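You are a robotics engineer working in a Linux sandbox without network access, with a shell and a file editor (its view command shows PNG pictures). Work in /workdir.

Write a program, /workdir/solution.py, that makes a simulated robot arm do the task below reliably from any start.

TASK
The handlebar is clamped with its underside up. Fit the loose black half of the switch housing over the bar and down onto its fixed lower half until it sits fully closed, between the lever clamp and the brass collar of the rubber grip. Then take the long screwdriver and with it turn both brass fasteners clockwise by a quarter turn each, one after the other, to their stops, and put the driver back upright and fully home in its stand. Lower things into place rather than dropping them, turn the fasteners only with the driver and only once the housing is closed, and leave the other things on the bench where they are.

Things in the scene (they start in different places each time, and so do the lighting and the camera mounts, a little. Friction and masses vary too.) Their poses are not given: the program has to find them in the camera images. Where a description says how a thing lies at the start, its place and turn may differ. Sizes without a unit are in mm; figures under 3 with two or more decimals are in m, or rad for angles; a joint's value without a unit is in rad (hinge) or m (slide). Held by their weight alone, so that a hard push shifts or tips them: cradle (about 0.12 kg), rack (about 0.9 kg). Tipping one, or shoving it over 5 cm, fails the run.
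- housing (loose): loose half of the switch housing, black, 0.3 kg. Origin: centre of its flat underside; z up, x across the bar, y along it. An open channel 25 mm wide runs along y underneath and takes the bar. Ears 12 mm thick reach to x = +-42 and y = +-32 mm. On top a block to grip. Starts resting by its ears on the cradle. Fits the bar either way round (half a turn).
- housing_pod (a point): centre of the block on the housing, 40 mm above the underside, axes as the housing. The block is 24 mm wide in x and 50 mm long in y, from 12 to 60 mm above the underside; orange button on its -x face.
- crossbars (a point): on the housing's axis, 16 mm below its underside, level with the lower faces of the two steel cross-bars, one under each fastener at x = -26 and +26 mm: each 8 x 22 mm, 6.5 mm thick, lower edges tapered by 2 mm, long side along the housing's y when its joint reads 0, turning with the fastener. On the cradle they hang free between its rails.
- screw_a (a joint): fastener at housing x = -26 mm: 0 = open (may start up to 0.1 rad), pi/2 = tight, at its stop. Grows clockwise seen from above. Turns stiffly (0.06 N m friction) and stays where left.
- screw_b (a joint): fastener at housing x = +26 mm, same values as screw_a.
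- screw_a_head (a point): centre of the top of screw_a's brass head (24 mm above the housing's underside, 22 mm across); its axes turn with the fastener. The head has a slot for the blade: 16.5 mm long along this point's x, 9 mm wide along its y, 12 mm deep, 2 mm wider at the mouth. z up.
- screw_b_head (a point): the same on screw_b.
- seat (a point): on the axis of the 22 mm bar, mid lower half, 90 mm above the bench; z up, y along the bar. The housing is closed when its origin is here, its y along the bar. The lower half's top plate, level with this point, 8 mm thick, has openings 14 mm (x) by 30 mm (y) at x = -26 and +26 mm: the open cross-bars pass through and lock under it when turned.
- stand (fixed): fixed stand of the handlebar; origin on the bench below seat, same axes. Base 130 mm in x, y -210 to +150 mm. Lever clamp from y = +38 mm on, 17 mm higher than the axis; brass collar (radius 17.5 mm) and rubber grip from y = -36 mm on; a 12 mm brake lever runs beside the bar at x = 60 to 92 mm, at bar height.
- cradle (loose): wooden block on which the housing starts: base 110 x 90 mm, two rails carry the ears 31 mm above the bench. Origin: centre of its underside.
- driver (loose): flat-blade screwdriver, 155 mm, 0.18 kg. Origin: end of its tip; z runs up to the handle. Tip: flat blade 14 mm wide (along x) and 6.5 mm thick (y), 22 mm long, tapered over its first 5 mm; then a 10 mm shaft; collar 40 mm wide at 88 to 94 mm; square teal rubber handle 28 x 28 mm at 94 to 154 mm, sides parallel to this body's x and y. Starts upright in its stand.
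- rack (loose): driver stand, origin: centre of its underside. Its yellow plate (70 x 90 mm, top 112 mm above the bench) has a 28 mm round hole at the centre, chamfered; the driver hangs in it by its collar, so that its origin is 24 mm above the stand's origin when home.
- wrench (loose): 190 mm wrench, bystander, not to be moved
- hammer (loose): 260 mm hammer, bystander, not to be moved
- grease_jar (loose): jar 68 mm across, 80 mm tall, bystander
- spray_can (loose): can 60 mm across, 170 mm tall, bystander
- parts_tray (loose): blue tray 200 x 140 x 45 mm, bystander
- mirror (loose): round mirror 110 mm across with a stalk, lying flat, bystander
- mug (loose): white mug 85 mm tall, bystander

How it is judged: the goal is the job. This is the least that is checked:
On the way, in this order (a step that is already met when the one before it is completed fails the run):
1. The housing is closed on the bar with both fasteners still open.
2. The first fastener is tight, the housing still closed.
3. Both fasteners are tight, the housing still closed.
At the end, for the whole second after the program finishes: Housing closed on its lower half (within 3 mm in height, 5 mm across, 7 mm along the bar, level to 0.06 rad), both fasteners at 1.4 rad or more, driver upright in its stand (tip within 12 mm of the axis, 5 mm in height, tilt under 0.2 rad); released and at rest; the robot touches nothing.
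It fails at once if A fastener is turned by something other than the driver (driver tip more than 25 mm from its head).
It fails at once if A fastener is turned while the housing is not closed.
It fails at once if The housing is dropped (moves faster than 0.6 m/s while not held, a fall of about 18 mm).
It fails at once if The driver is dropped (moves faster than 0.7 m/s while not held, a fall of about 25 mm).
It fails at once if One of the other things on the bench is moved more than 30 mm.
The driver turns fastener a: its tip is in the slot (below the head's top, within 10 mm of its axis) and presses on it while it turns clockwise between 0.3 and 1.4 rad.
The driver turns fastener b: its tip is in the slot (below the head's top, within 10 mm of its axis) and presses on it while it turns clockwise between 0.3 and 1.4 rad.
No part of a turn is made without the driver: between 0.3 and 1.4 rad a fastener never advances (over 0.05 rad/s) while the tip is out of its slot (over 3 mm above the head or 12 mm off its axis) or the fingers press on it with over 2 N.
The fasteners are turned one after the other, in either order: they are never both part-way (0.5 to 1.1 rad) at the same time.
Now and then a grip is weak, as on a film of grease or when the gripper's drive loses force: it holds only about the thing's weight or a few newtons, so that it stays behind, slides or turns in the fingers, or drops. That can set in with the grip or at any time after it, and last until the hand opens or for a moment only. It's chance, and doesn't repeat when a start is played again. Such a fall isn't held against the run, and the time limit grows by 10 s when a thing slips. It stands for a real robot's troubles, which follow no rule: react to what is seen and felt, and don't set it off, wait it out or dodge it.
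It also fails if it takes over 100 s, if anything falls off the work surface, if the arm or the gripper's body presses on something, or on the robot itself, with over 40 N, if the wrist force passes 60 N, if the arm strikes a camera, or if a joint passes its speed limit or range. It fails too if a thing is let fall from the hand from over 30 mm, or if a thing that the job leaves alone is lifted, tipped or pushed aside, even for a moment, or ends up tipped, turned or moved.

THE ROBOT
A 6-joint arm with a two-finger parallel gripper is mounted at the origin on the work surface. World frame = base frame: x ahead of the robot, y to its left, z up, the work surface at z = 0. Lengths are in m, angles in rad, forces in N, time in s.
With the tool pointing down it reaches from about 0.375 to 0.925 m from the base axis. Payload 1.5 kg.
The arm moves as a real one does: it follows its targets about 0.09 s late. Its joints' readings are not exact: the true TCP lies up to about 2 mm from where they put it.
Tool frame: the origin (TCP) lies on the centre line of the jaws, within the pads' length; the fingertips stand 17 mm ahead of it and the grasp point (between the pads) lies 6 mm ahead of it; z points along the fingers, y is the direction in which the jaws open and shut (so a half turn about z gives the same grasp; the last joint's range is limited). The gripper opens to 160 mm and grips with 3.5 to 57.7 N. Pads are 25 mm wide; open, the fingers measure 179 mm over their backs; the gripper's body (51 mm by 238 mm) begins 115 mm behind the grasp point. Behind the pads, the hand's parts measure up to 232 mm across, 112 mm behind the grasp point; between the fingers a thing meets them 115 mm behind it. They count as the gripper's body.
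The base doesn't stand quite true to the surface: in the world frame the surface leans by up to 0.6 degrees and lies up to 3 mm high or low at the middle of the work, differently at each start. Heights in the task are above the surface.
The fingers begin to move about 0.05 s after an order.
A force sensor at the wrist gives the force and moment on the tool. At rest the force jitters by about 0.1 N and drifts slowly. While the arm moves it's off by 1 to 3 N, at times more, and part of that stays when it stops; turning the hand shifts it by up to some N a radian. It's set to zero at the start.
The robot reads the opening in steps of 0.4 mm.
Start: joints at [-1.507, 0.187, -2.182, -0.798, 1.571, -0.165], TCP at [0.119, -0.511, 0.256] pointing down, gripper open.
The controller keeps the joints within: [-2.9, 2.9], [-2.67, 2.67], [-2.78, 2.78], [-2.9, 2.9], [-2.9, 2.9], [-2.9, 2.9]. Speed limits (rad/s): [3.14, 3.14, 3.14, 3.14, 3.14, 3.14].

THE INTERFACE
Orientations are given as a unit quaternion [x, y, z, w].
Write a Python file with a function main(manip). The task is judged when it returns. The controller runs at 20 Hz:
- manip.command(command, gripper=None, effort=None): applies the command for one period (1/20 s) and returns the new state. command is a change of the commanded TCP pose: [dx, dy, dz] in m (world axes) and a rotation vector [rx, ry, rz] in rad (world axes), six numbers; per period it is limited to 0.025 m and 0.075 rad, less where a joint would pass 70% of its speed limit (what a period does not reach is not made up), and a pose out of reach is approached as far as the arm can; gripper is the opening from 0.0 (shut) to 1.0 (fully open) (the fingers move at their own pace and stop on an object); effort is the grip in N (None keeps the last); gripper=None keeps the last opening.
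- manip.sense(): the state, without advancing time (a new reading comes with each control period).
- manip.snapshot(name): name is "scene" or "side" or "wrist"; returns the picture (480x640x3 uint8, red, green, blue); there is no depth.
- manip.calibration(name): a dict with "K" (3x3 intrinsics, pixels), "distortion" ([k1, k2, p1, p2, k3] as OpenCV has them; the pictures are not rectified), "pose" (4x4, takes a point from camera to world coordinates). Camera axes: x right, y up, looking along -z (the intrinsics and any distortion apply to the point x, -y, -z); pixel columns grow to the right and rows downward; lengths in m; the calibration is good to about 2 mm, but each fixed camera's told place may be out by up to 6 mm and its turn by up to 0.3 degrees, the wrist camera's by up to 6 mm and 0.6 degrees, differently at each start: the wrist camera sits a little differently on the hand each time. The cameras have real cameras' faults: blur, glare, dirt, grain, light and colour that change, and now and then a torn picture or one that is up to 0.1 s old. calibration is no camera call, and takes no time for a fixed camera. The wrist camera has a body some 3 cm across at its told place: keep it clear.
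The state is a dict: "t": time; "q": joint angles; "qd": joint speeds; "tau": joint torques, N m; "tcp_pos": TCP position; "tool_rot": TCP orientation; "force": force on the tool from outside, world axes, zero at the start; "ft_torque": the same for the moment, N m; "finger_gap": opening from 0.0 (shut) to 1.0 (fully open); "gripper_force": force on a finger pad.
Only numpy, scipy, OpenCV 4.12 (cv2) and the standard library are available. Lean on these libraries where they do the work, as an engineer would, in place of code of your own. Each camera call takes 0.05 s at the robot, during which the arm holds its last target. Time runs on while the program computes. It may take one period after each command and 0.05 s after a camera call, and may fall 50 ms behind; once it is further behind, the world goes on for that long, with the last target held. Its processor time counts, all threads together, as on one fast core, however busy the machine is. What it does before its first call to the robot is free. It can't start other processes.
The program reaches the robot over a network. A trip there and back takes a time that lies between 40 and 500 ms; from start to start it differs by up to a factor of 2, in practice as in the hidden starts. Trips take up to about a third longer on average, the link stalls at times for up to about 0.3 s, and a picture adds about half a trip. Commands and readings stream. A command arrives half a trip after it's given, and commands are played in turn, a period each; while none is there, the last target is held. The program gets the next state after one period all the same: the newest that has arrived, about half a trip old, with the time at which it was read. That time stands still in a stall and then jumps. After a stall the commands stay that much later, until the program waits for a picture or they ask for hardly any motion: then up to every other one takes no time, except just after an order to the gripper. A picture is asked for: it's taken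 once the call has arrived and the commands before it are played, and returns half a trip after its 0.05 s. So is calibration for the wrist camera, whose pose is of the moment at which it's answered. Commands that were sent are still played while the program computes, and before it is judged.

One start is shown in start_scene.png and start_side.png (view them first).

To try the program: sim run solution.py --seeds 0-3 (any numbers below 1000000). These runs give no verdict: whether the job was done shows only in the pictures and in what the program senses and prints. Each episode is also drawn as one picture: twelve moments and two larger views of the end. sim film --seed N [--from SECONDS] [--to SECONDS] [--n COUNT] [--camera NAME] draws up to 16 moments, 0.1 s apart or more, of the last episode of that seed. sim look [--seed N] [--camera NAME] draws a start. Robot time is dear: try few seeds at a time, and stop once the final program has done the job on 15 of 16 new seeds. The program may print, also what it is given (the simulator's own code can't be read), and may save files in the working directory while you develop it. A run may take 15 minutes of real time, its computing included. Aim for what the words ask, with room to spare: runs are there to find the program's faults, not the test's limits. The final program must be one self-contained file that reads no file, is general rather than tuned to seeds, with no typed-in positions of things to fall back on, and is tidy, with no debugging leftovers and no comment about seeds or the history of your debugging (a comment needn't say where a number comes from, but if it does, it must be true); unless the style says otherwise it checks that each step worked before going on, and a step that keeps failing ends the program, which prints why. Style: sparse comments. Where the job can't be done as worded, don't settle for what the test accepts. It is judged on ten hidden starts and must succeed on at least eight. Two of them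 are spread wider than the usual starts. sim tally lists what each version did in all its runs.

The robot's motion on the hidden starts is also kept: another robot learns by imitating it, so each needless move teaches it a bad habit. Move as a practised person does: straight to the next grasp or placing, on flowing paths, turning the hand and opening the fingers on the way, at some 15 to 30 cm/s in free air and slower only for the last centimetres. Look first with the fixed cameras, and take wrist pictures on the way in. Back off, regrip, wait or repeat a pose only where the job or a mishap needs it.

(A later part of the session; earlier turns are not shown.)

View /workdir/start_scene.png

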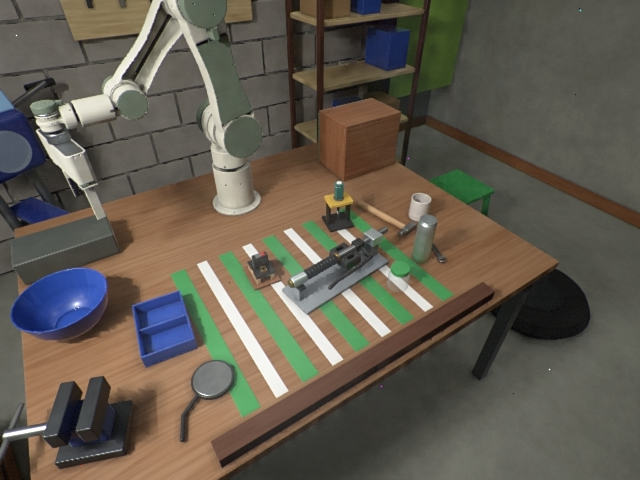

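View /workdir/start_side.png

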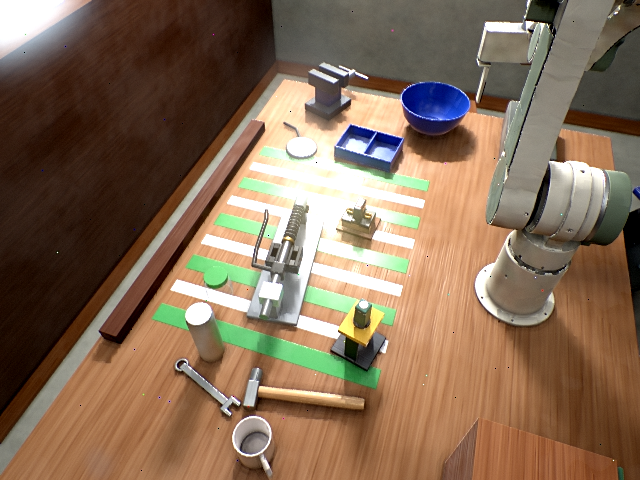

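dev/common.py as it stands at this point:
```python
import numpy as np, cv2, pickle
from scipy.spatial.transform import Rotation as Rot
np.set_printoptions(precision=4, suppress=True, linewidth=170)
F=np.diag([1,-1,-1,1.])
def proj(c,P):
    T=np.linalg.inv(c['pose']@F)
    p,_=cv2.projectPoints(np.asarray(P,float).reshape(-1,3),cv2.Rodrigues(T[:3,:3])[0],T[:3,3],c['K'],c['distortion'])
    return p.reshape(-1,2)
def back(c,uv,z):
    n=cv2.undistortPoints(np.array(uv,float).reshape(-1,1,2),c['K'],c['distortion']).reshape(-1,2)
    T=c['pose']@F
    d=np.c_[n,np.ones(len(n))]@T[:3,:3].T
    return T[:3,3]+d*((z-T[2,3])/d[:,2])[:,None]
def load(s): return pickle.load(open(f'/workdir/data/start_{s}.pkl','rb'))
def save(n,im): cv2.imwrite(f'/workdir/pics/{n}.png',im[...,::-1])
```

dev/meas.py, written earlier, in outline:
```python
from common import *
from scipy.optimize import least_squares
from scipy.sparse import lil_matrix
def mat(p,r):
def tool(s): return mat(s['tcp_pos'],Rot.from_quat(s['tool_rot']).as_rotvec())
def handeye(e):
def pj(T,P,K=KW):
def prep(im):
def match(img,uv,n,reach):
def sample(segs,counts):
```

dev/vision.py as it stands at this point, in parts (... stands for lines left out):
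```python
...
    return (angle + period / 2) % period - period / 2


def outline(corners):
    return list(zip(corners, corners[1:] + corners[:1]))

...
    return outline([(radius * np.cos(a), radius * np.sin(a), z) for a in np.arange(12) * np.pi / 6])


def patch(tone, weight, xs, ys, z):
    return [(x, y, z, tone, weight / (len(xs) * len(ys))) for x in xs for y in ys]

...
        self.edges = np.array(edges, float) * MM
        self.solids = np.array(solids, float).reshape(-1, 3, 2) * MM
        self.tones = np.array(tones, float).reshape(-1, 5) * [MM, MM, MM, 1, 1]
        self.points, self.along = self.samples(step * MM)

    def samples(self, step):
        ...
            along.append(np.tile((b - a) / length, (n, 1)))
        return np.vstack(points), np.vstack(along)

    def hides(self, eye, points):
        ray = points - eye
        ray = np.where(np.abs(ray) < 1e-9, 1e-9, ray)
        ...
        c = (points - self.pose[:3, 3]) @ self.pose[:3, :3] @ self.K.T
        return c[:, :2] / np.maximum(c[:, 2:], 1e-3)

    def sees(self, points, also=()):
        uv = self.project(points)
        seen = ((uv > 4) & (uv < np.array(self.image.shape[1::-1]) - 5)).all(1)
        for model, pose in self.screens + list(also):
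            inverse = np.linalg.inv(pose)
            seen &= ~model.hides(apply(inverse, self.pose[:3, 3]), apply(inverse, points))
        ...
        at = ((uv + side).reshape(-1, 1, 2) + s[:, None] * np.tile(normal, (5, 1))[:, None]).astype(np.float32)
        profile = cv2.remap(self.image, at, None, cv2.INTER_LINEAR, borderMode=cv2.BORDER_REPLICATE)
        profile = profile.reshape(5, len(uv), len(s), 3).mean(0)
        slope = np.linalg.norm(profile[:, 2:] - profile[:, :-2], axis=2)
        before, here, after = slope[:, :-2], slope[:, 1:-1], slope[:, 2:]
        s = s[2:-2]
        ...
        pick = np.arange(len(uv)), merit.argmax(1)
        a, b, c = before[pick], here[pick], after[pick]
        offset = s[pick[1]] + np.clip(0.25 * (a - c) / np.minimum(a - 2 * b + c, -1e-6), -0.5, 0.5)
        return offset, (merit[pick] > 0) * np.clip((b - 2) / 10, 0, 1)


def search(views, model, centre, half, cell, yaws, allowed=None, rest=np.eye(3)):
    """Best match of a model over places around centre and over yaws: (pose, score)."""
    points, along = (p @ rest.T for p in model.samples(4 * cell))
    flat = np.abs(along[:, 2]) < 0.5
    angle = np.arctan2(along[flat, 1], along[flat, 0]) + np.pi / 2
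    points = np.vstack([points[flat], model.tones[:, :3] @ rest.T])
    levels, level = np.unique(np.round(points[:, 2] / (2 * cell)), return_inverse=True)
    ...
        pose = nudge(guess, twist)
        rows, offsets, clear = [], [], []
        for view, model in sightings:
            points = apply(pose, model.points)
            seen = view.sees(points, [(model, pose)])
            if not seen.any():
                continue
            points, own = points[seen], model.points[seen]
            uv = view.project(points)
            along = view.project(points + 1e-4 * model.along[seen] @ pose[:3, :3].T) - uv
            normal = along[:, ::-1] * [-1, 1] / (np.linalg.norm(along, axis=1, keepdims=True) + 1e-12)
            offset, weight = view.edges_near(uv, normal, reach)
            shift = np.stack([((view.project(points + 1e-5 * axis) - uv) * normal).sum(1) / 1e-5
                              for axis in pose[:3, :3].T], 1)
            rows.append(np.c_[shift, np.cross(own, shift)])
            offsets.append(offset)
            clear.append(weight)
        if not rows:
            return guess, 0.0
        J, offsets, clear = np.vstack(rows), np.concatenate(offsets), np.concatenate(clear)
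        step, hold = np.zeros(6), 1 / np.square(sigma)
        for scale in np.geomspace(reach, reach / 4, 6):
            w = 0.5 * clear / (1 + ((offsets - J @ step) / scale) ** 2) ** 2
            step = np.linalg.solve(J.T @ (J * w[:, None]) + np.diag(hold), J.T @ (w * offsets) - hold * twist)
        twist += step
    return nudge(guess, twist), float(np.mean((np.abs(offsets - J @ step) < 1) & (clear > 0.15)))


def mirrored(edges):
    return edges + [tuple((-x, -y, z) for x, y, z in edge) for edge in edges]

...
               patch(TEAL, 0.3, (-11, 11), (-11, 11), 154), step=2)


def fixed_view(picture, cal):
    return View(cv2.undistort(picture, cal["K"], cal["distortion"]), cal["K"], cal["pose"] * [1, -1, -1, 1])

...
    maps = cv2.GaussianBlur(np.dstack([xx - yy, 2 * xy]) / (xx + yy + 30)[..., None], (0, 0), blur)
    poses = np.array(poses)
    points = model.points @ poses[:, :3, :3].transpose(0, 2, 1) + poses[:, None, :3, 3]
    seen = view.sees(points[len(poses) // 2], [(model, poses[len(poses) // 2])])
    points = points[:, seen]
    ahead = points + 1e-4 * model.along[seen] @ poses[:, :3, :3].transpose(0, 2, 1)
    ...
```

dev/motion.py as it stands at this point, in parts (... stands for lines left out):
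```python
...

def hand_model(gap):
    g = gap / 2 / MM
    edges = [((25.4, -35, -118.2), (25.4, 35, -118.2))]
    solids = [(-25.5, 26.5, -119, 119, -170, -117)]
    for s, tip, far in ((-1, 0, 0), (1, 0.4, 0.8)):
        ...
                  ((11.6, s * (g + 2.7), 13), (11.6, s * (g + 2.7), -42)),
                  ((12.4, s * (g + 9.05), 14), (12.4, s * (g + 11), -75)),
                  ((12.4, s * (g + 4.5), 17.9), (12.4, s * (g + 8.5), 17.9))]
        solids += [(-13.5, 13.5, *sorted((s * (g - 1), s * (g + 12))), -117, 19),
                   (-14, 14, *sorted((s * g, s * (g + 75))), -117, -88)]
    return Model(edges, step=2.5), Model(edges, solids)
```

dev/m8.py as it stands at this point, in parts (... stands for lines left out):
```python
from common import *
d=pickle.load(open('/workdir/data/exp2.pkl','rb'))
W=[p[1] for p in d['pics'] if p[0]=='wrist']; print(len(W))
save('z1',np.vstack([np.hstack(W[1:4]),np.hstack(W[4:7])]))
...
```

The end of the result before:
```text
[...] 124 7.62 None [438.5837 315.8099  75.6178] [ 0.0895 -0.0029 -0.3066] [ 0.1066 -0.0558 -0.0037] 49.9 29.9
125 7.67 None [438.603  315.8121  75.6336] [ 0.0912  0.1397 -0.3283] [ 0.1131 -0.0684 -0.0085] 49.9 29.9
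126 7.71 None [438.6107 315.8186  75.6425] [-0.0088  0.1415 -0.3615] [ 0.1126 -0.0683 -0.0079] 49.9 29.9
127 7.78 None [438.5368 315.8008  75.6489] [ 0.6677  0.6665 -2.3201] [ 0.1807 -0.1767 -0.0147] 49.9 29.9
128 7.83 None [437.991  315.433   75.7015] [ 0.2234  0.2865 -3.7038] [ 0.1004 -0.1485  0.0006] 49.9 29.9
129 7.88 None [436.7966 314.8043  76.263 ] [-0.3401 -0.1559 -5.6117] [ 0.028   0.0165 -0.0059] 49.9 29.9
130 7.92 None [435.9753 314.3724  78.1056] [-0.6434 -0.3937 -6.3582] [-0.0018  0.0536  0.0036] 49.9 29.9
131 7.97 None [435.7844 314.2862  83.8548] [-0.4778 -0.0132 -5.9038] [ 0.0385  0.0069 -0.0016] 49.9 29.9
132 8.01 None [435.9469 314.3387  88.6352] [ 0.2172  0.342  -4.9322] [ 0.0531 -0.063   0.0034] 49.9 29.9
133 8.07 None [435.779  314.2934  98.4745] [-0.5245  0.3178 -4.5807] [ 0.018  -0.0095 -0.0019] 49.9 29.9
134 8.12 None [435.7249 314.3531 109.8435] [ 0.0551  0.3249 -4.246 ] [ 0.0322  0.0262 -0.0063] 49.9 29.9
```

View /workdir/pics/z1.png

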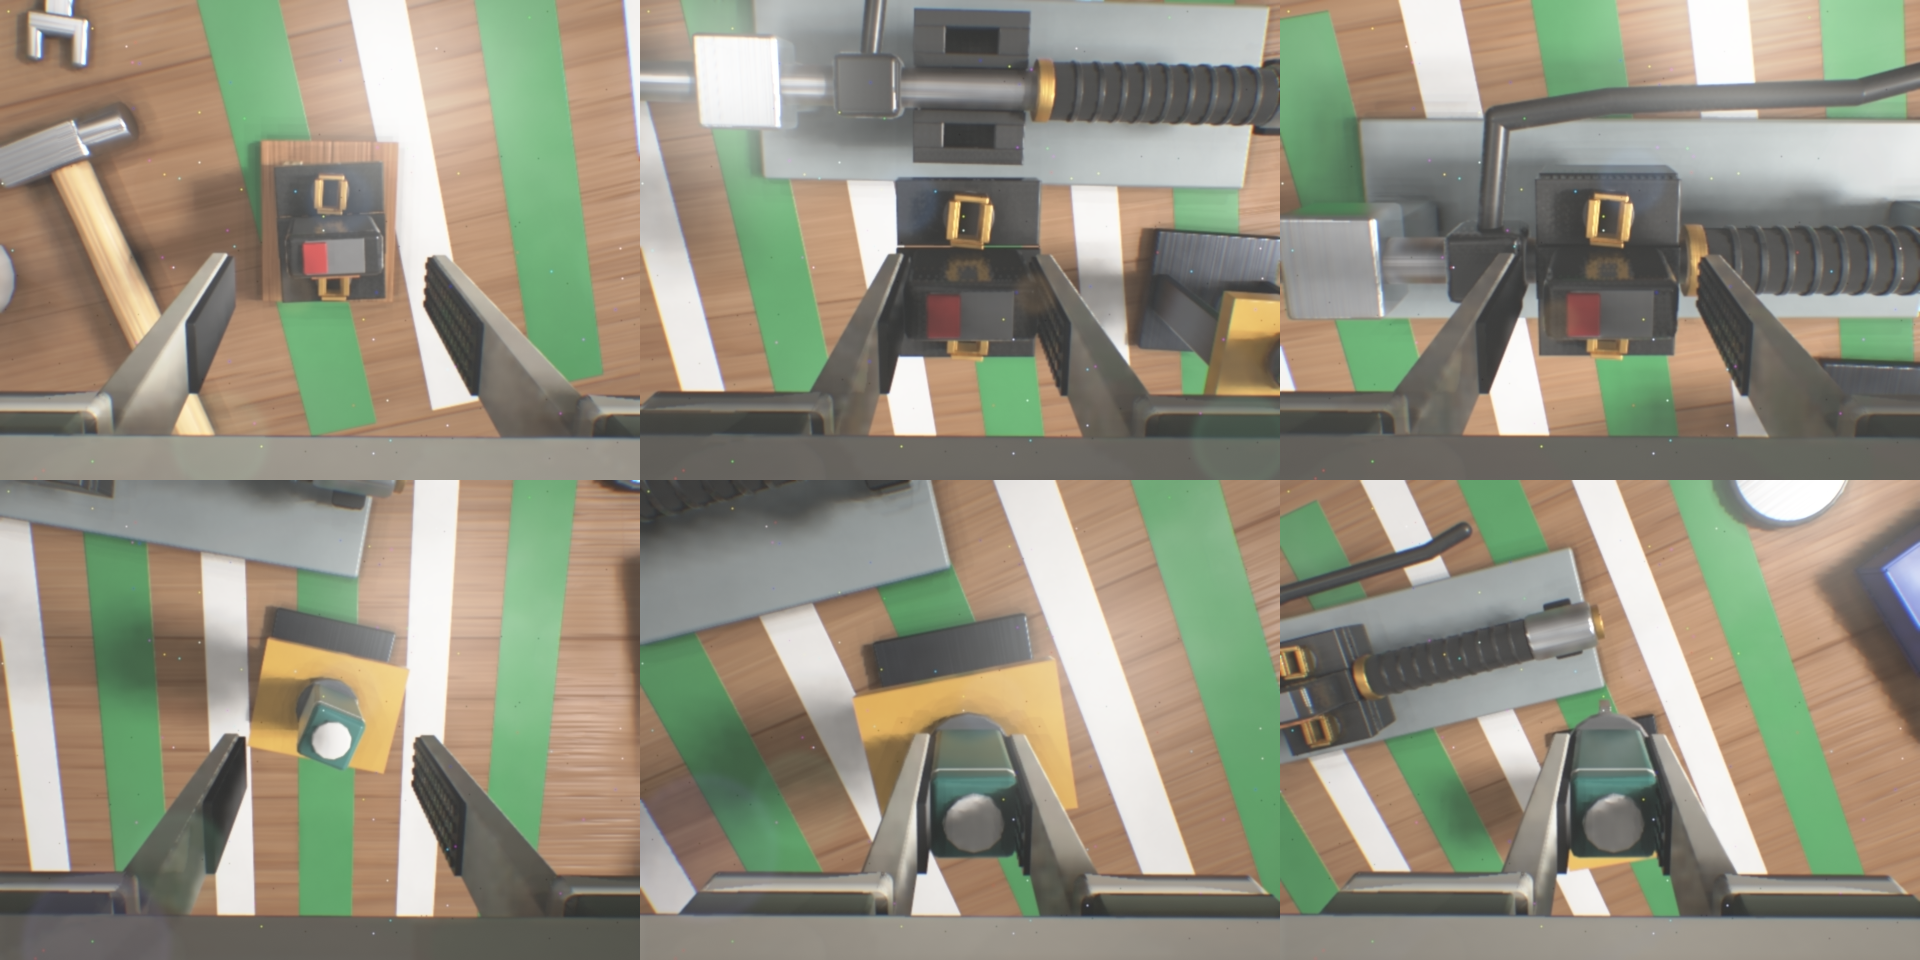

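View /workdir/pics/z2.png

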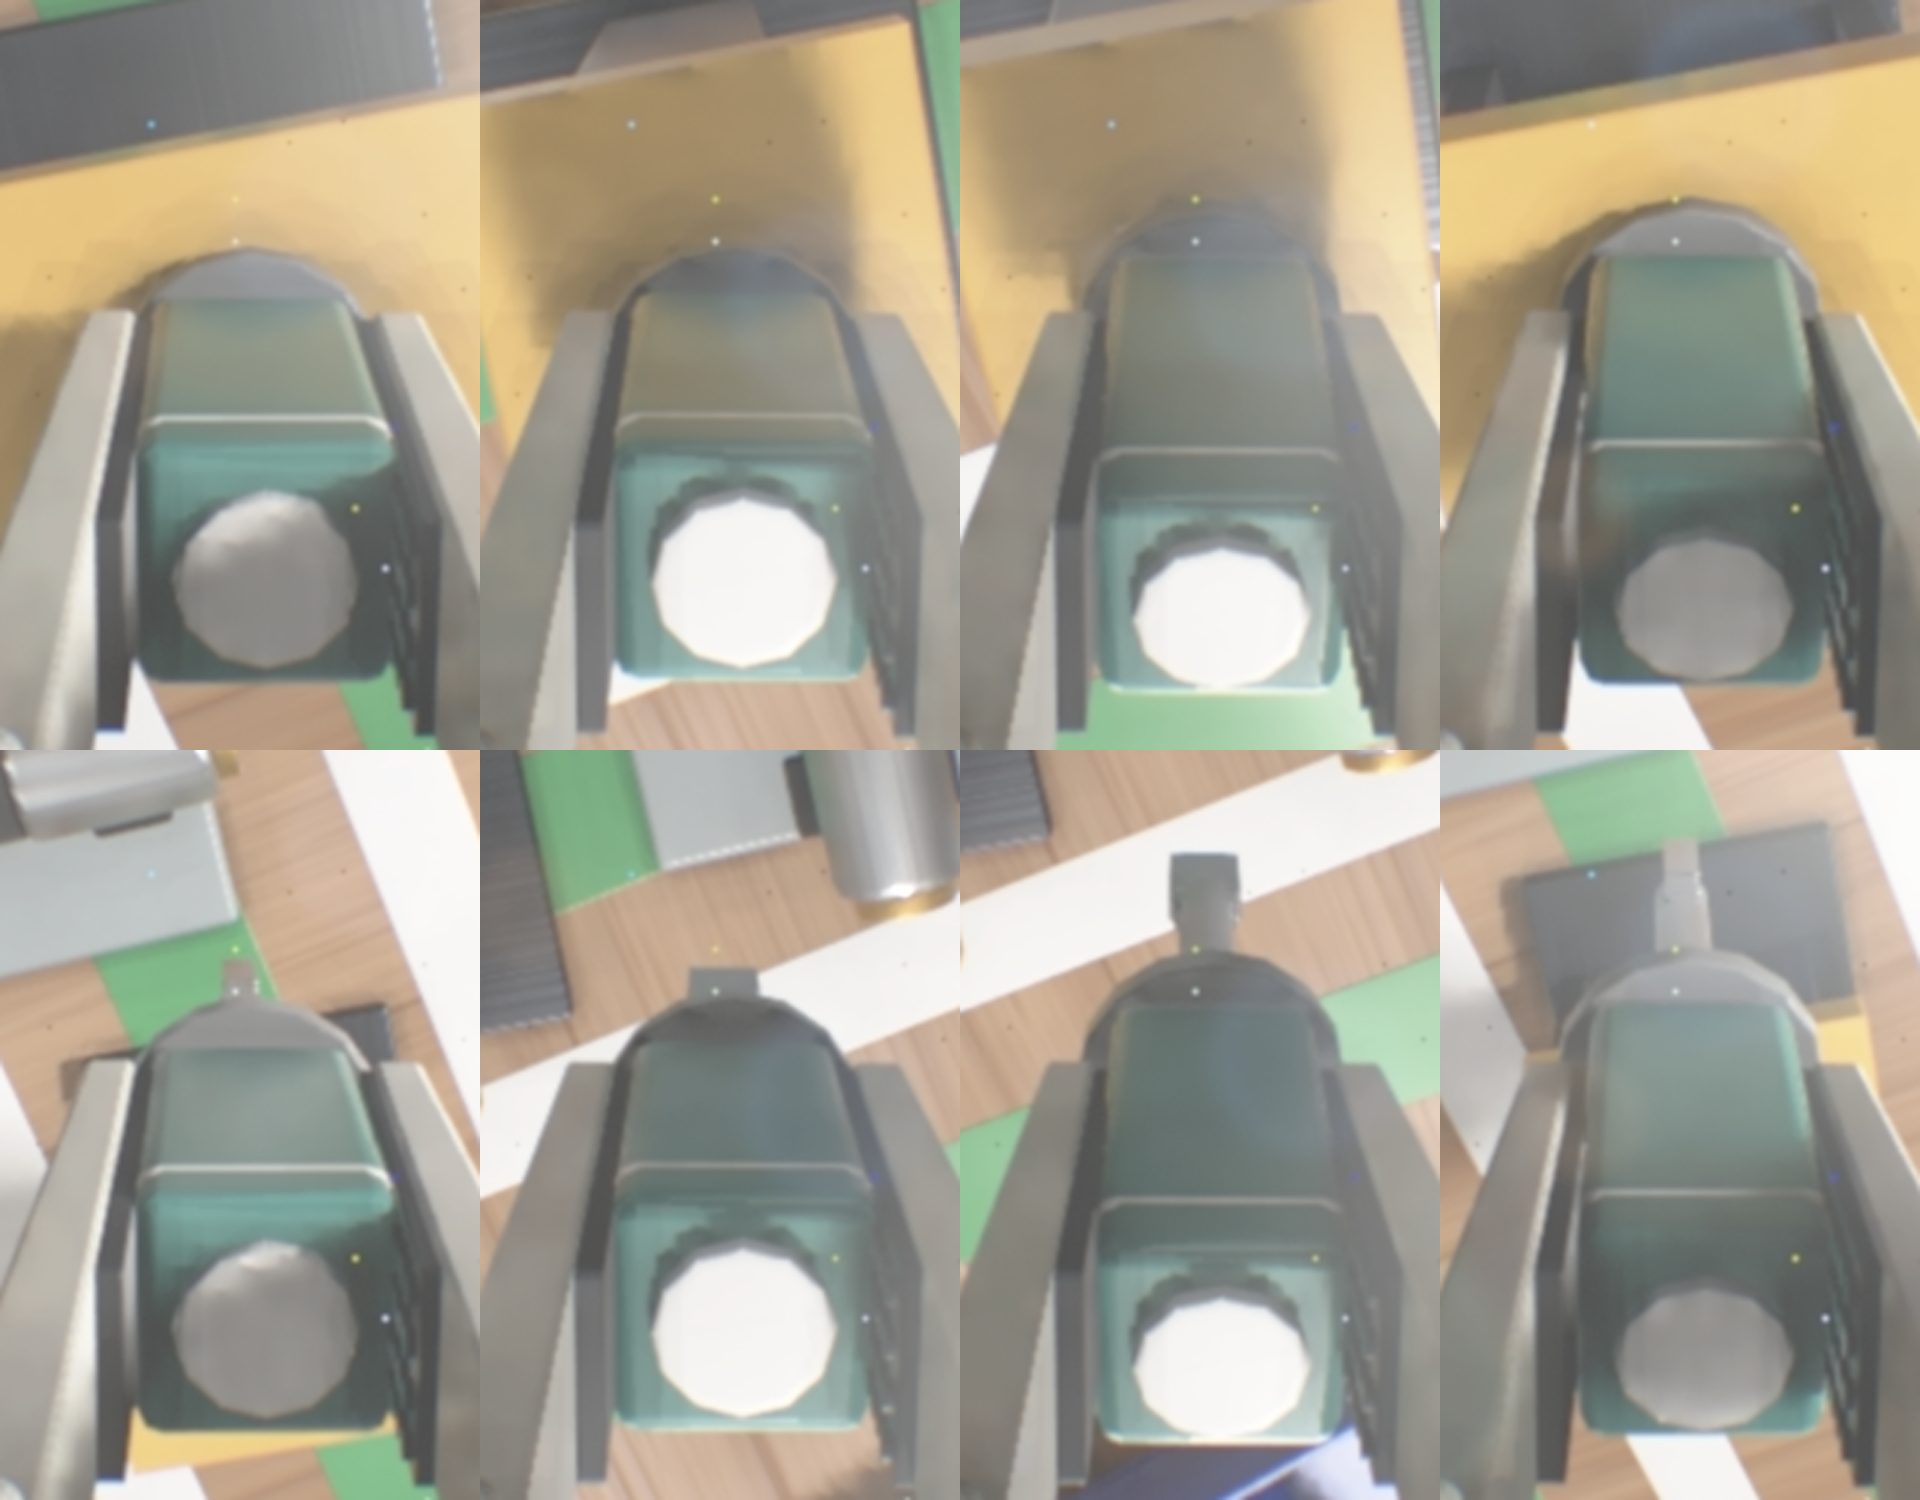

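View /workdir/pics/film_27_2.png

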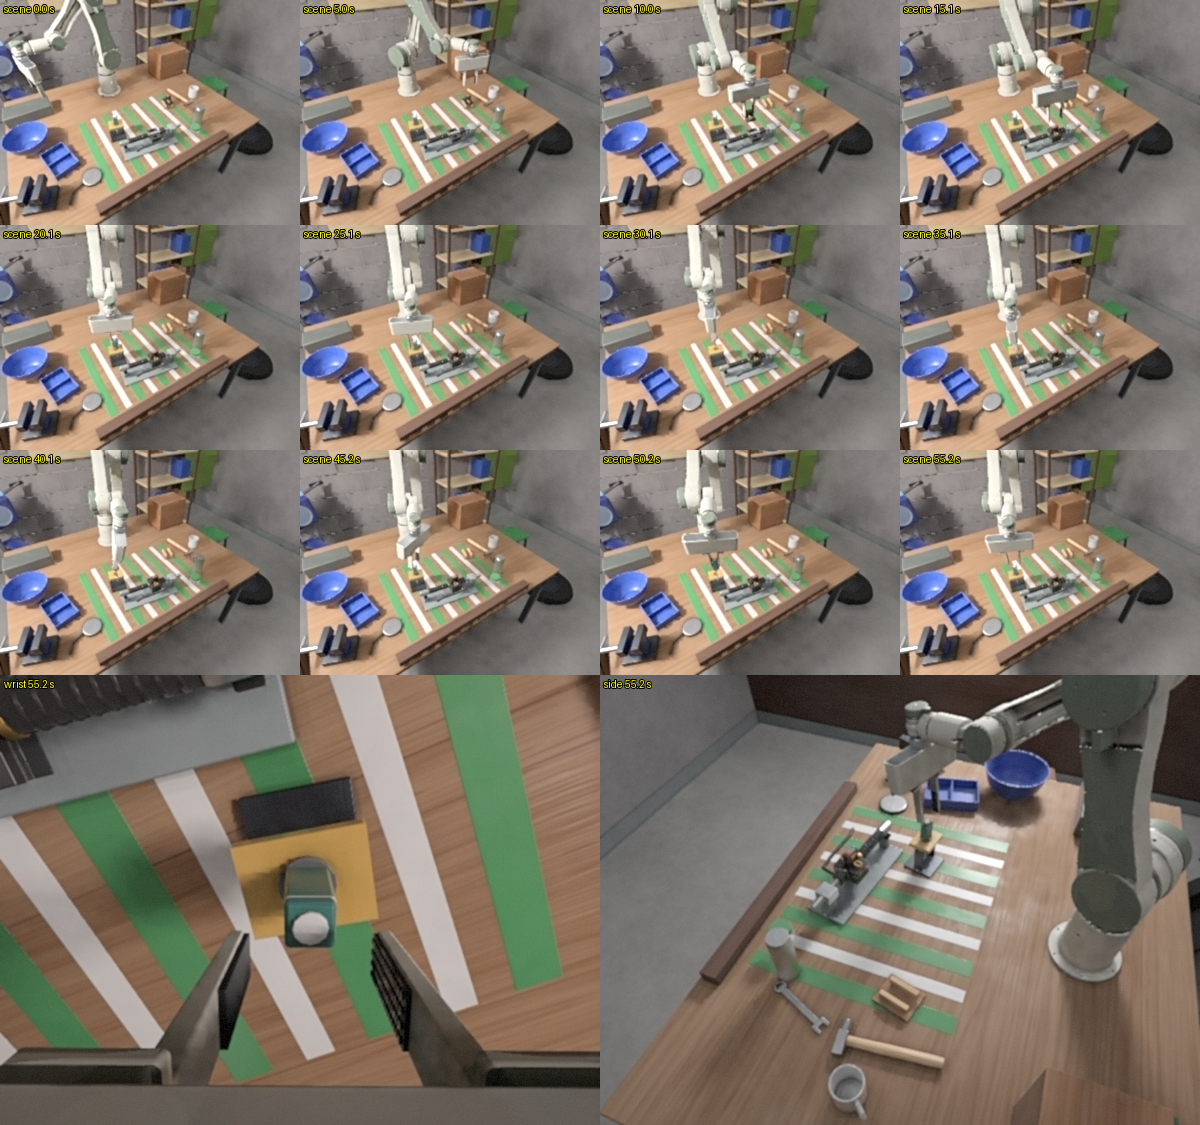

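```bash
cd /workdir/dev; python3 - <<'E'
s=open('vision.py').read()
a=s.index("def outline(corners)"); b=s.index("def patch(")
s=s[:a]+'''def line(a, b, facing=(0, 0, 0)):
    """An edge in mm; it counts only from cameras on the side that facing points to."""
    return [(a, b, facing)]


def rect(x0, x1, y0, y1):
    return [(x0, y0), (x1, y0), (x1, y1), (x0, y1)]


def ring(radius):
    return [(radius * np.cos(a), radius * np.sin(a)) for a in np.arange(12) * np.pi / 6]


def outline(corners, top, bottom=None):
    """A flat polygon, or the silhouette of an upright prism."""
    edges = []
    for a, b in zip(corners, corners[1:] + corners[:1]):
        out = np.array([b[1] - a[1], a[0] - b[0], 0])
        if bottom is None:
            edges += line((*a, top), (*b, top))
        else:
            edges += line((*a, top), (*b, top), -out) + line((*a, bottom), (*b, bottom), out)
    return edges


'''+s[b:]
a=s.index("        self.points, self.along = self.samples"); b=s.index("    def hides(")
s=s[:a]+'''        self.points, self.along, self.facing = self.samples(step * MM)

    def samples(self, step):
        rows = []
        for a, b, facing in self.edges:
            length = np.linalg.norm(b - a)
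            n = max(1, round(length / step))
            rows += [(a + (i + 0.5) / n * (b - a), (b - a) / length, facing) for i in range(n)]
        return np.array(rows).transpose(1, 0, 2)

    def shown(self, view, pose):
        eye = apply(np.linalg.inv(pose), view.pose[:3, 3])
        return (view.sees(apply(pose, self.points)) & ~self.hides(eye, self.points)
                & (((eye - self.points) * self.facing).sum(1) >= 0))

'''+s[b:]
s=s.replace("def sees(self, points, also=()):","def sees(self, points):").replace("self.screens + list(also):","self.screens:")
s=s.replace('''    points, along = (p @ rest.T for p in model.samples(4 * cell))
    flat = np.abs(along[:, 2]) < 0.5
''','''    points, along, facing = model.samples(4 * cell) @ rest.T
    flat = (np.abs(along[:, 2]) < 0.5) & ((points * facing).sum(1) <= 0)
''')
s=s.replace('''            points = apply(pose, model.points)
            seen = view.sees(points, [(model, pose)])
            if not seen.any():
                continue
            points, own = points[seen], model.points[seen]
''','''            seen = model.shown(view, pose)
            if not seen.any():
                continue
            own = model.points[seen]
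            points = apply(pose, own)
''')
s=s.replace("seen = view.sees(points[len(poses) // 2], [(model, poses[len(poses) // 2])])","seen = model.shown(view, poses[len(poses) // 2])")
s=s.replace('''        slope = np.linalg.norm(profile[:, 2:] - profile[:, :-2], axis=2)''','''        change = profile[:, 2:] - profile[:, :-2]
        slope = np.linalg.norm(change, axis=2)''')
s=s.replace('''        return offset, (merit[pick] > 0) * np.clip((b - 2) / 10, 0, 1)''','''        return offset, (merit[pick] > 0) * np.clip((b - 2) / 10, 0, 1), np.tanh(change[:, 1:-1][pick].sum(1) / 30)''')
s=s.replace("offset, weight = view.edges_near","offset, weight, brighter = view.edges_near")
s=s.replace("rows.append(np.c_[shift, np.cross(own, shift)])","rows.append(np.c_[shift, np.cross(own, shift), brighter])")
s=s.replace("step, hold = np.zeros(6), 1 / np.square(sigma)","step, hold = np.zeros(7), 1 / np.square([*sigma, BLOOM])")
s=s.replace("- hold * twist)\n        twist += step","- hold * [*twist, 0])\n        twist += step[:6]")
s=s.replace("MM = 1e-3\n","MM = 1e-3\nBLOOM = 0.4\n")
a=s.index("def mirrored("); b=s.index("def fixed_view")
s=s[:a]+'''EARS = outline(rect(-42, 42, -32, 32), 12, 0)
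HOUSING_SOLIDS = [(-41.5, 41.5, -31.5, 31.5, 0.5, 12), (-12.5, 12.5, -25.5, 25.5, 12, 60), (-15, -12, -13, 13, 42, 52),
                  (-37, 37, -9, 9, 12, 24)]
HOUSING = Model(
    EARS + outline(rect(-9, 9, -15, 4.2), 60.4) + outline(rect(-8.5, 8.5, 4.2, 16.2), 60.4)[1:], HOUSING_SOLIDS,
    patch(DARK, 0.5, (-36, -22, 22, 36), (-24, 24), 12) + patch(RED, 0.15, (-4, 4), (10,), 60)
    + patch(YELLOW, 0.2, (-30, 30), (-7, 7), 22), step=2)
CRADLED = Model(
    EARS + outline(rect(-55, 55, -45, 45), -23), HOUSING_SOLIDS,
    patch(DARK, 0.8, (-36, -18, 0, 18, 36), (-24, 24), 12) + patch(DARK, 0.3, (0,), (-20, -8, 20), 45)
    + patch(DARK, -0.25, (-56, 56), (-30, 0, 30), -5) + patch(DARK, -0.25, (-30, 0, 30), (-48, 48), -5)
    + patch(RED, 0.4, (0,), (10,), 60) + patch(TEAL, -0.5, (-36, 0, 36), (-24, 24), 12))
STAND_SOLIDS = [(-11, 11, -36, 190, -11, 11), (-17, 17, 38, 72, -17, 17), (-17, 17, -220, -36, -15, 15)]
SEAT = Model(
    outline(rect(19, 33, -15, 15), 0) + outline(rect(-33, -19, -15, 15), 0) + outline(rect(-42, 42, -32, 32), 0),
    STAND_SOLIDS, patch(DARK, 0.3, (-26, 26), (-10, 0, 10), 0) + patch(YELLOW, 0.2, (-8, 0, 8), (-40,), 12), step=2)
STAND = Model(
    outline(rect(-65, 65, -210, 150), -82) + outline(rect(-23, 23, 100, 144), 22), (),
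    patch(DARK, 0.3, (0,), range(-160, -50, 15), 0) + patch(DARK, 0.3, (-30, 30), (-22, 0, 22), 0)
    + patch(DARK, 0.1, (0,), (48, 62), 0) + patch(DARK, 0.3, (77,), range(-105, 0, 20), 0)
    + patch(DARK, -0.2, (0,), (-195, 122), 15) + patch(YELLOW, 0.1, (0,), (-40,), 8))
RACK = Model(outline(rect(-35, 35, -45, 45), 0, -8), [(-19, 19, -19, 19, 0, 66)],
             patch(YELLOW, 0.9, (-26, 26), (-36, -12, 12, 36), 0) + patch(TEAL, 0.4, (0,), (0,), 36)
             + patch(DARK, 0.4, (-30, 30), (-35, 0, 35), -104))
HANDLE = outline(rect(-13.8, 13.8, -13.8, 13.8), 152) + outline(ring(10), 155) + outline(ring(20), 94, 88)
DRIVER_SOLIDS = [(-13, 13, -13, 13, 94, 153), (-19.5, 19.5, -6, 6, 88.5, 94), (-6, 6, -19.5, 19.5, 88.5, 94)]
DRIVER = Model(HANDLE, DRIVER_SOLIDS, patch(TEAL, 0.3, (-11, 11), (-11, 11), 154), step=2)


'''+s[b:]
open('vision.py','w').write(s)
s=open('motion.py').read()
a=s.index("    edges = [((25.4"); b=s.index("        solids += [")
s=s[:a]+'''    edges = line((25.4, -35, -118.2), (25.4, 35, -118.2))
    solids = [(-25.5, 26.5, -119, 119, -170, -117)]
    for s, tip, far in ((-1, 0, 0), (1, 0.4, 0.8)):
        edges += (line((10, s * (g + tip), 17), (-10, s * (g + tip), 17))
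                  + line((-11.3, s * (g + far), 13), (-11.3, s * (g + far), -42))
                  + line((10, s * (g + 2.7), -49.5), (-10, s * (g + 2.7), -49.5))
                  + line((11.6, s * (g + 2.7), 13), (11.6, s * (g + 2.7), -42))
                  + line((12.4, s * (g + 9.05), 14), (12.4, s * (g + 11), -75))
                  + line((12.4, s * (g + 4.5), 17.9), (12.4, s * (g + 8.5), 17.9)))
'''+s[b:]
open('motion.py','w').write(s)
E
cat > t3.py <<'E'
from common import *
from motion import *
from meas import draw,KW,X0
d=pickle.load(open('/workdir/data/exp2.pkl','rb'))
W=[p for p in d['pics'] if p[0]=='wrist']
def pose(s): return frame(s['tcp_pos'],rot=Rotation.from_quat(s['tool_rot']).as_matrix())
def show(n,T,*a): print(n,T[:3,3]*1e3,Rotation.from_matrix(T[:3,:3]).as_euler('zyx'),*a)
def cal(i):
    view,(f,_)=View(W[i][1],KW,X0),hand_model(W[i][2]['finger_gap']*.16)
    hand,sh=refine([(view,f)],np.eye(4),[0.004]*3+[0.005]*3,(6,4,3,2,2),np.r_[-.005,.001,-.001,0,0,0]); return np.linalg.inv(hand)@X0,sh
for i in range(7): X,sh=cal(i); show('cal',X,sh)
X=cal(0)[0]
def view(i): T=pose(W[i][2]); return View(W[i][1],KW,T@X,[(hand_model(W[i][2]['finger_gap']*.16)[1],T)]),T
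out=[]
def ov(v,*mp):
    uv=np.vstack([v.project(apply(p,m.points[m.shown(v,p)])) for m,p in mp]); out.append(draw(v.picture,uv))
v,T=view(1); h,sh=refine([(v,HOUSING)],frame([.4384,.3163,.031],-.18),[.005,.005,.005,.005,.005,.1]); show('h',h,sh); ov(v,(HOUSING,h))
inh=np.linalg.inv(pose(d['log'][125][3]))@h; show('inh',inh)
v,T=view(2); h,sh=refine([(v,HOUSING)],T@inh,[.003,.003,.005,.005,.01,.005]); show('inh',np.linalg.inv(T)@h,sh)
s,sh=refine([(v,SEAT)],frame([.7076,.0045,.089],-.16),[.005,.005,.005,.005,.005,.1]); show('seat',s,sh); ov(v,(HOUSING,h),(SEAT,s))
v,T=view(3); h,sh=refine([(v,HOUSING)],T@inh,[.003,.003,.005,.005,.005,.02]); show('closed',h,sh); show('rel',np.linalg.inv(T)@h); ov(v,(HOUSING,h))
v,T=view(4); r,sh=refine([(v,RACK)],frame([.5283,-.1662,.11],-.2),[.005,.005,.005,.005,.005,.1]); show('rack',r,sh)
dr,sh=refine([(v,DRIVER)],frame([.5283,-.1662,.022],-.4),[.005,.005,.005,.001,.001,.1]); show('drv',dr,sh); ov(v,(RACK,r),(DRIVER,dr))
save('z1',np.vstack([np.hstack([out[0][300:1000,600:1400],out[2][450:1150,600:1400]]),np.hstack([out[1][:1100,600:1400],out[3][:1100,600:1400]])]))
out=[]
for i in (5,7,9,11):
    v,T=view(i); g=dr@frame(yaw=np.pi/2*(i in(7,9)))
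    r2,sh=refine([(v,RACK)],r,[.005,.005,.005,.005,.005,.1]); show('rack',r2,sh)
    q,sh=refine([(v,DRIVER)],g,[.005,.005,.005,.001,.001,.1]); show('drv',q,sh); ov(v,(DRIVER,q))
    v2,T2=view(i+1); q2=T2@np.linalg.inv(T)@q
    B=Model(outline(rect(-7,7,-3.25,3.25) if i in(5,11) else rect(-3.25,3.25,-7,7),5)+outline(rect(-7,7,-3.25,3.25) if i in(5,11) else rect(-3.25,3.25,-7,7),0),step=1)
    v2.screens=[];ov(v2,(B,q2))
save('z2',np.vstack([np.hstack([o[520:1200,760:1220] for o in out[k::2]]) for k in (0,1)]))
E
python3 t3.py
```

View /workdir/pics/z1.png

View /workdir/pics/z2.png

```text
cal [  70.9783   -4.756  -180.9114] [ 1.5662 -0.2137  0.0029] 1.0
cal [  71.2986   -4.6563 -180.7485] [ 1.569  -0.2147  0.0029] 0.96875
cal [  71.1508   -4.3781 -181.0441] [ 1.5674 -0.2137  0.0048] 0.7723214285714286
cal [  71.0086   -4.665  -180.8849] [ 1.567  -0.2137  0.003 ] 0.8928571428571429
cal [  71.4898   -4.3681 -181.4076] [ 1.5674 -0.2147  0.0045] 0.9732142857142857
cal [  70.84     -4.4298 -180.4379] [ 1.5696 -0.2139  0.0058] 0.7008928571428571
cal [  70.7949   -5.0081 -180.4023] [ 1.5683 -0.2143  0.0035] 0.6741071428571429
h [437.2101 316.7439  28.6745] [-0.1803  0.0022  0.0021] 0.7961165048543689
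inh [-1.5153 -0.6708 46.9598] [ 0.0013  0.0021 -3.1398]
inh [-1.1386 -0.1948 45.8414] [ 0.0019 -0.0002 -3.1355] 0.8424657534246576
seat [707.6031   4.5328  86.589 ] [-0.1618 -0.      0.0003] 0.897196261682243
closed [705.8928   4.857   86.88  ] [-0.16   -0.0018  0.0079] 0.7528089887640449
rel [-0.5084 -0.5092 45.7325] [ 0.0032 -0.0014 -3.1328]
rack [ 527.5638 -166.0847  108.0714] [-0.2055 -0.0001 -0.0004] 0.9318181818181818
drv [ 527.8172 -166.7809   20.3641] [-0.3949  0.      0.    ] 0.6885245901639344
rack [ 526.4477 -166.3696  108.3709] [-0.2065 -0.0004 -0.0004] 0.9859154929577465
drv [ 527.3182 -167.1859   19.808 ] [-0.3806  0.      0.0001] 0.7468354430379747
rack [ 527.8583 -165.8735  108.9576] [-0.2091 -0.0001 -0.0005] 1.0
drv [ 527.5042 -169.3593   18.42  ] [1.2021 0.     0.0001] 0.6538461538461539
rack [ 527.6208 -165.5053  108.1456] [-0.2092  0.     -0.0002] 0.953125
drv [ 528.4398 -167.5739   21.7088] [1.1712 0.     0.0001] 0.5934065934065934
rack [ 528.9942 -166.8225  108.2338] [-0.2051 -0.0006 -0.0003] 0.9333333333333333
drv [ 525.1772 -166.4495   16.8435] [-0.4181 -0.      0.    ] 0.6739130434782609
```

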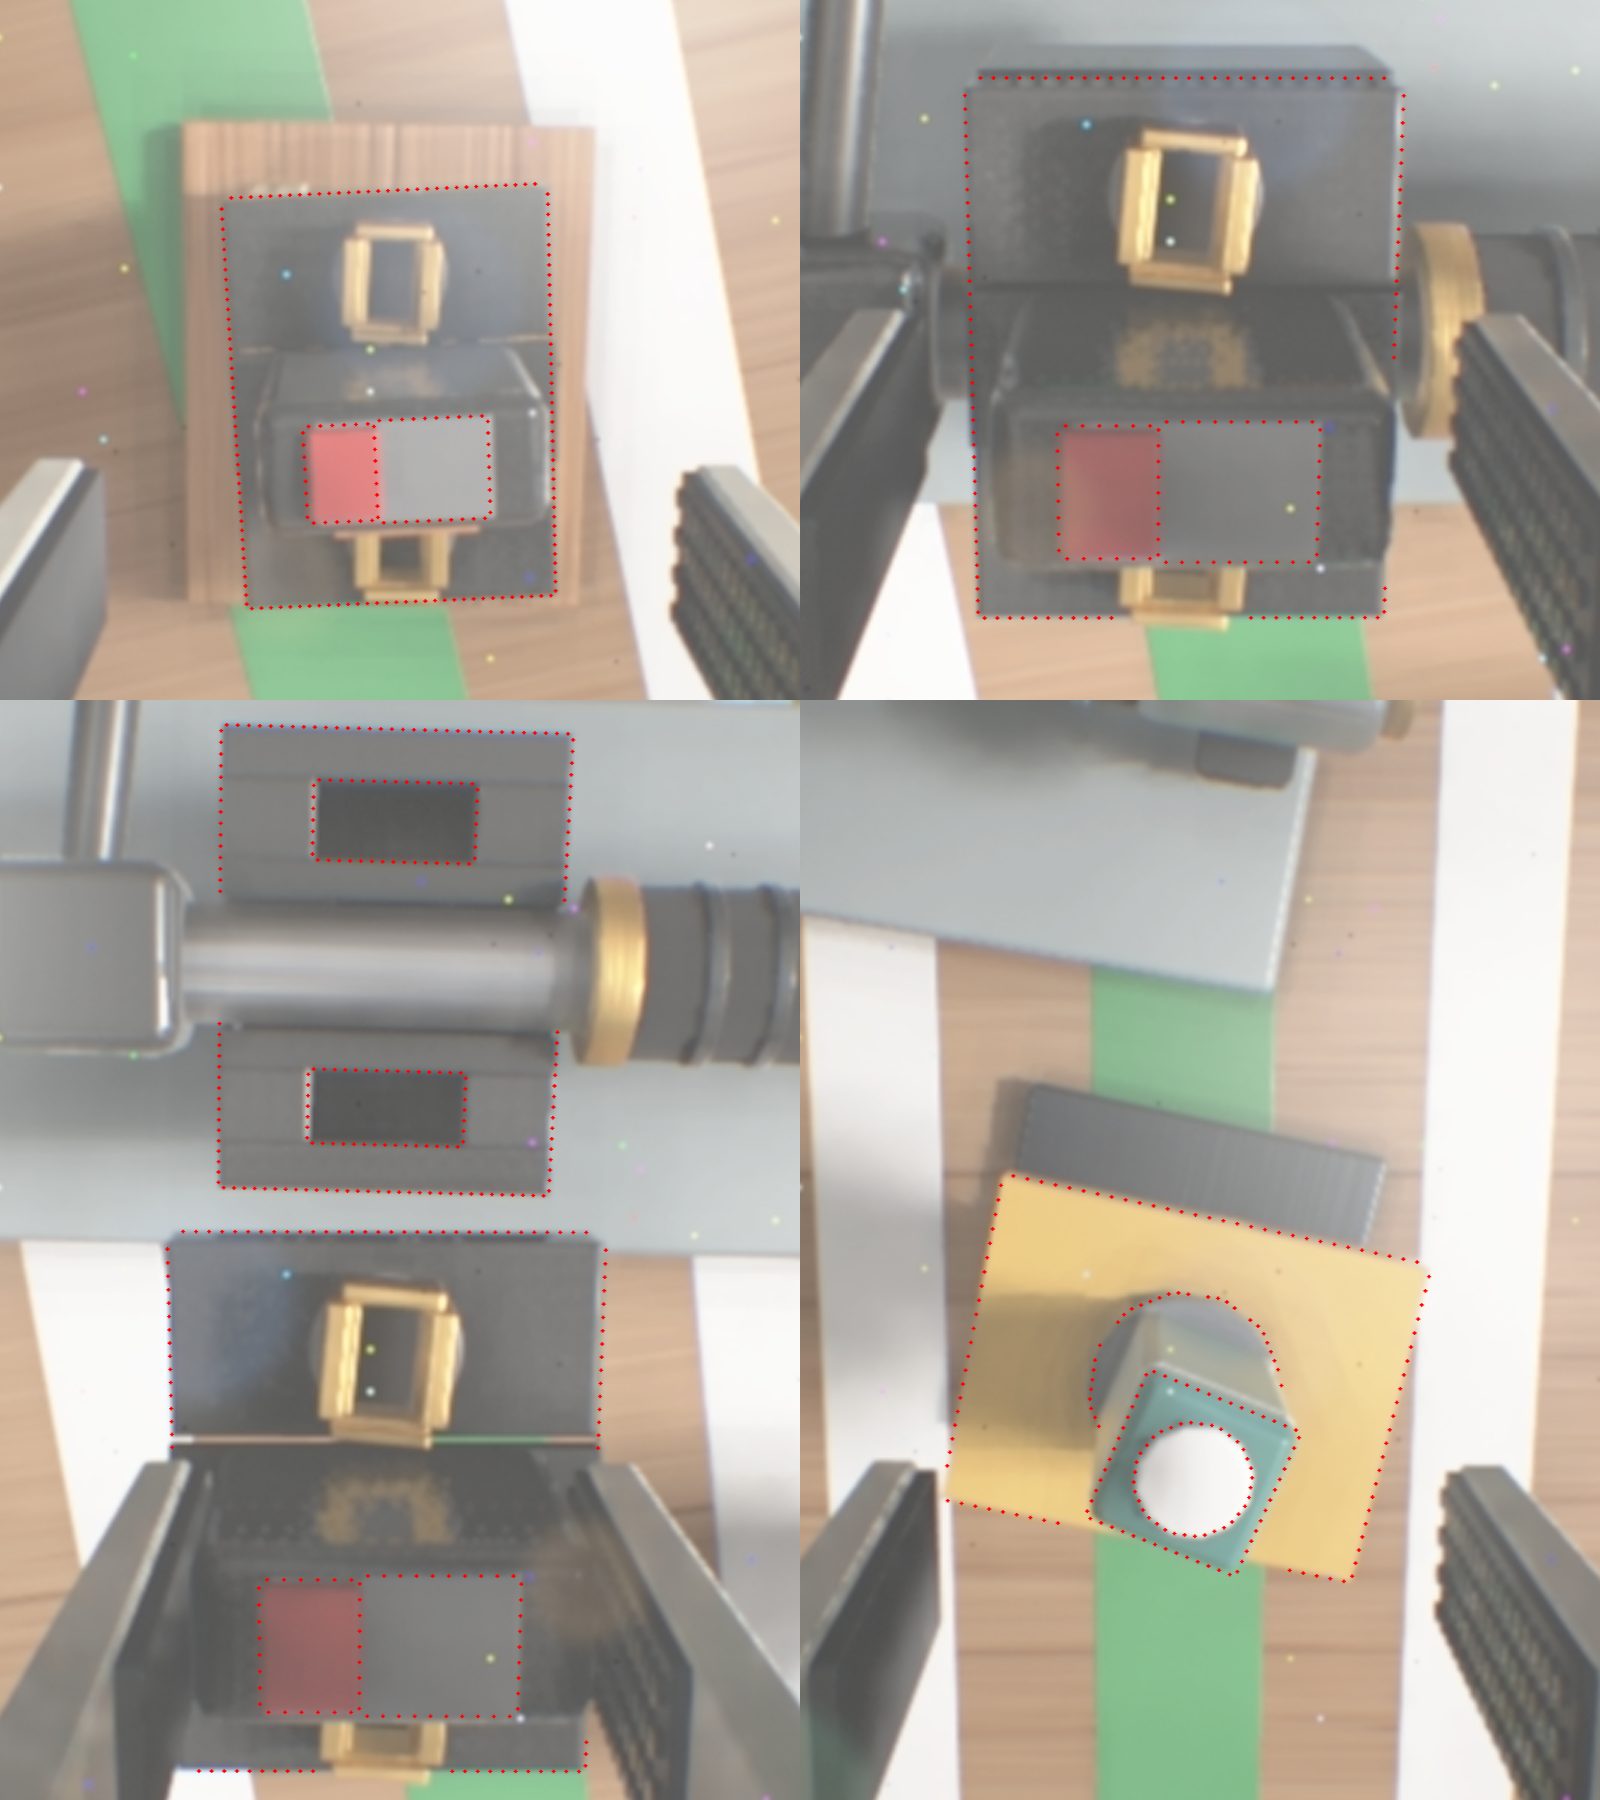

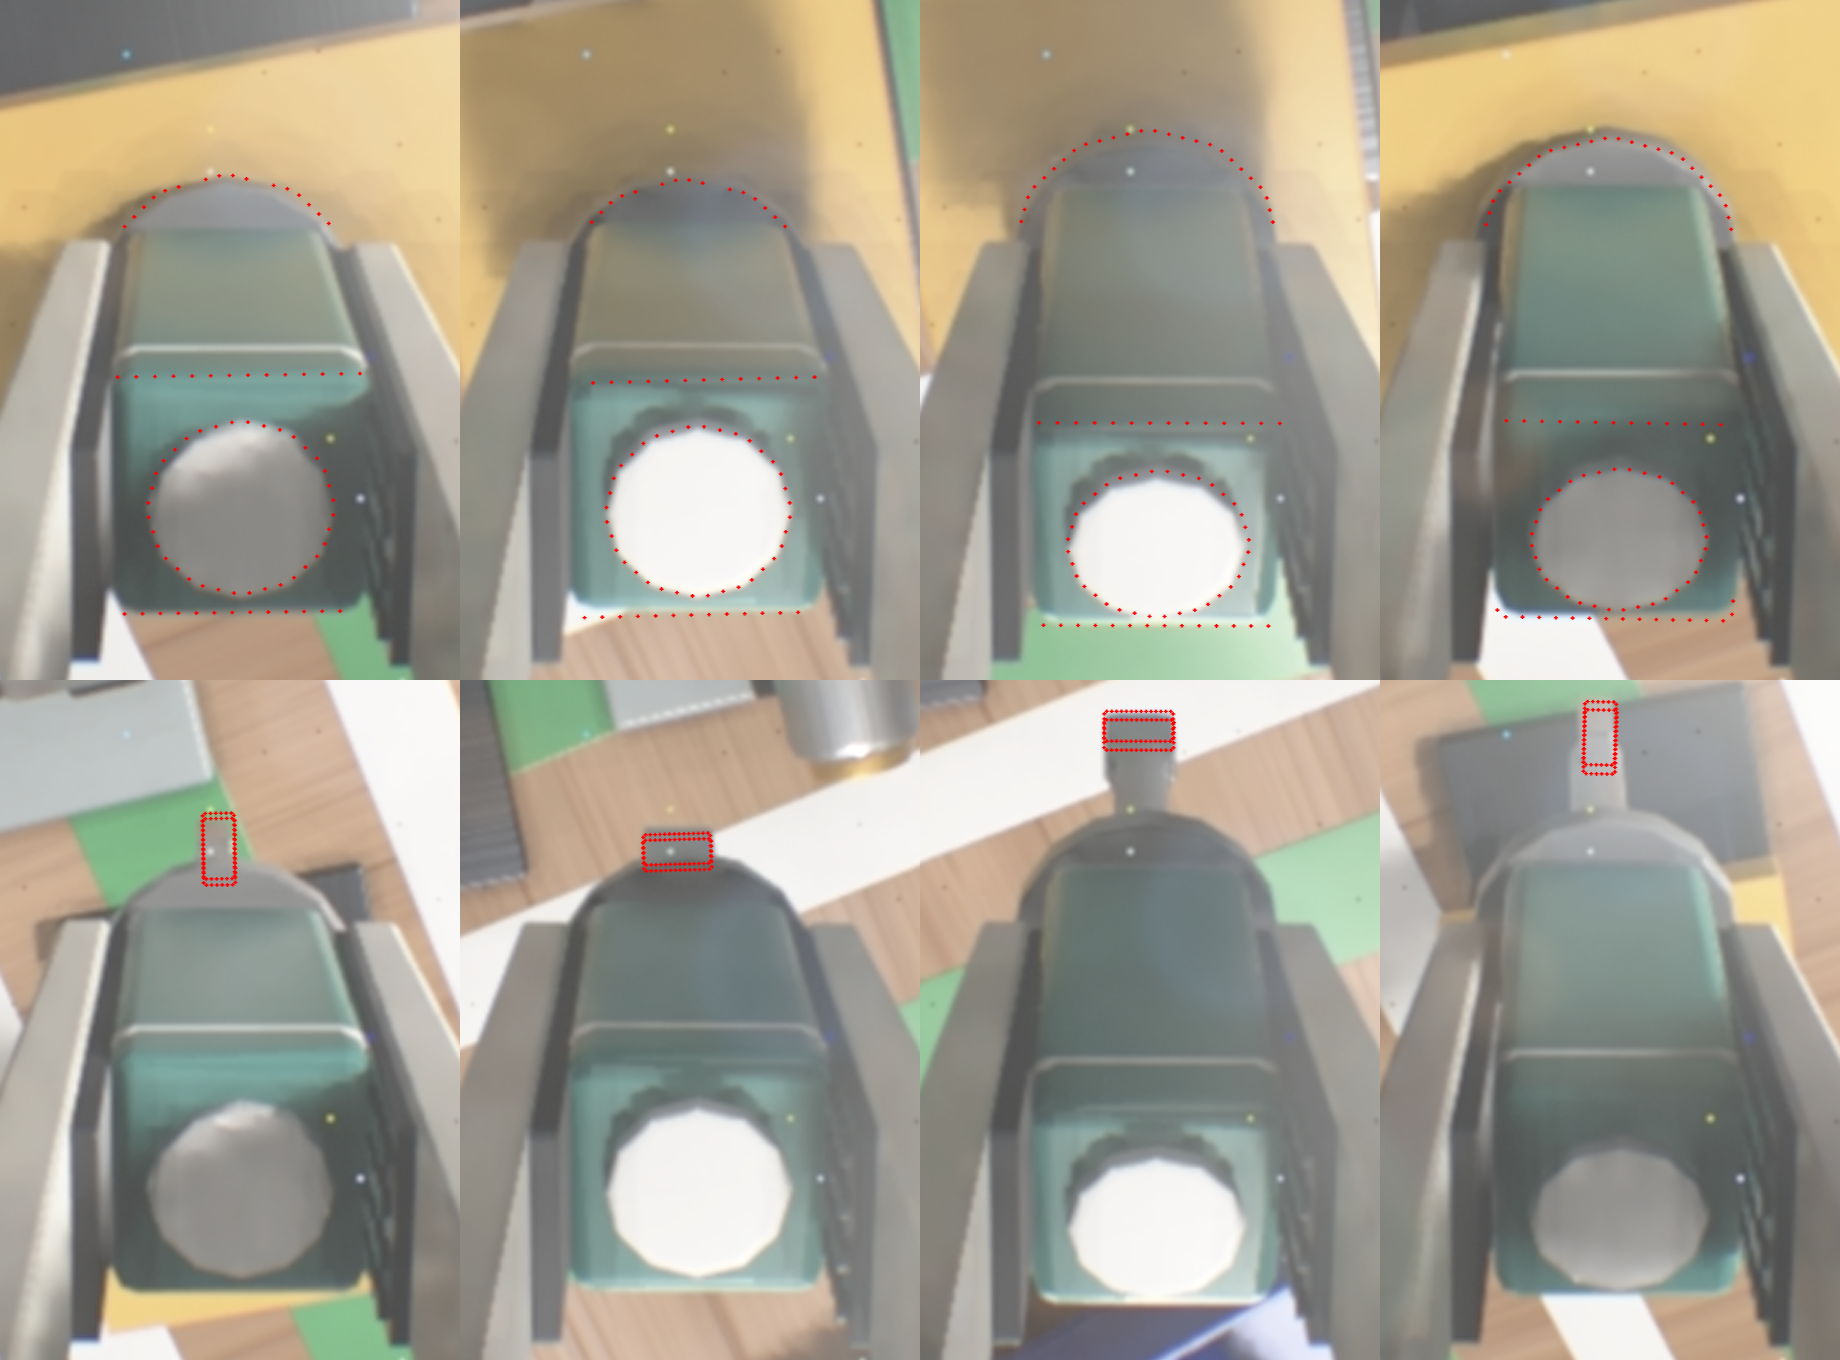

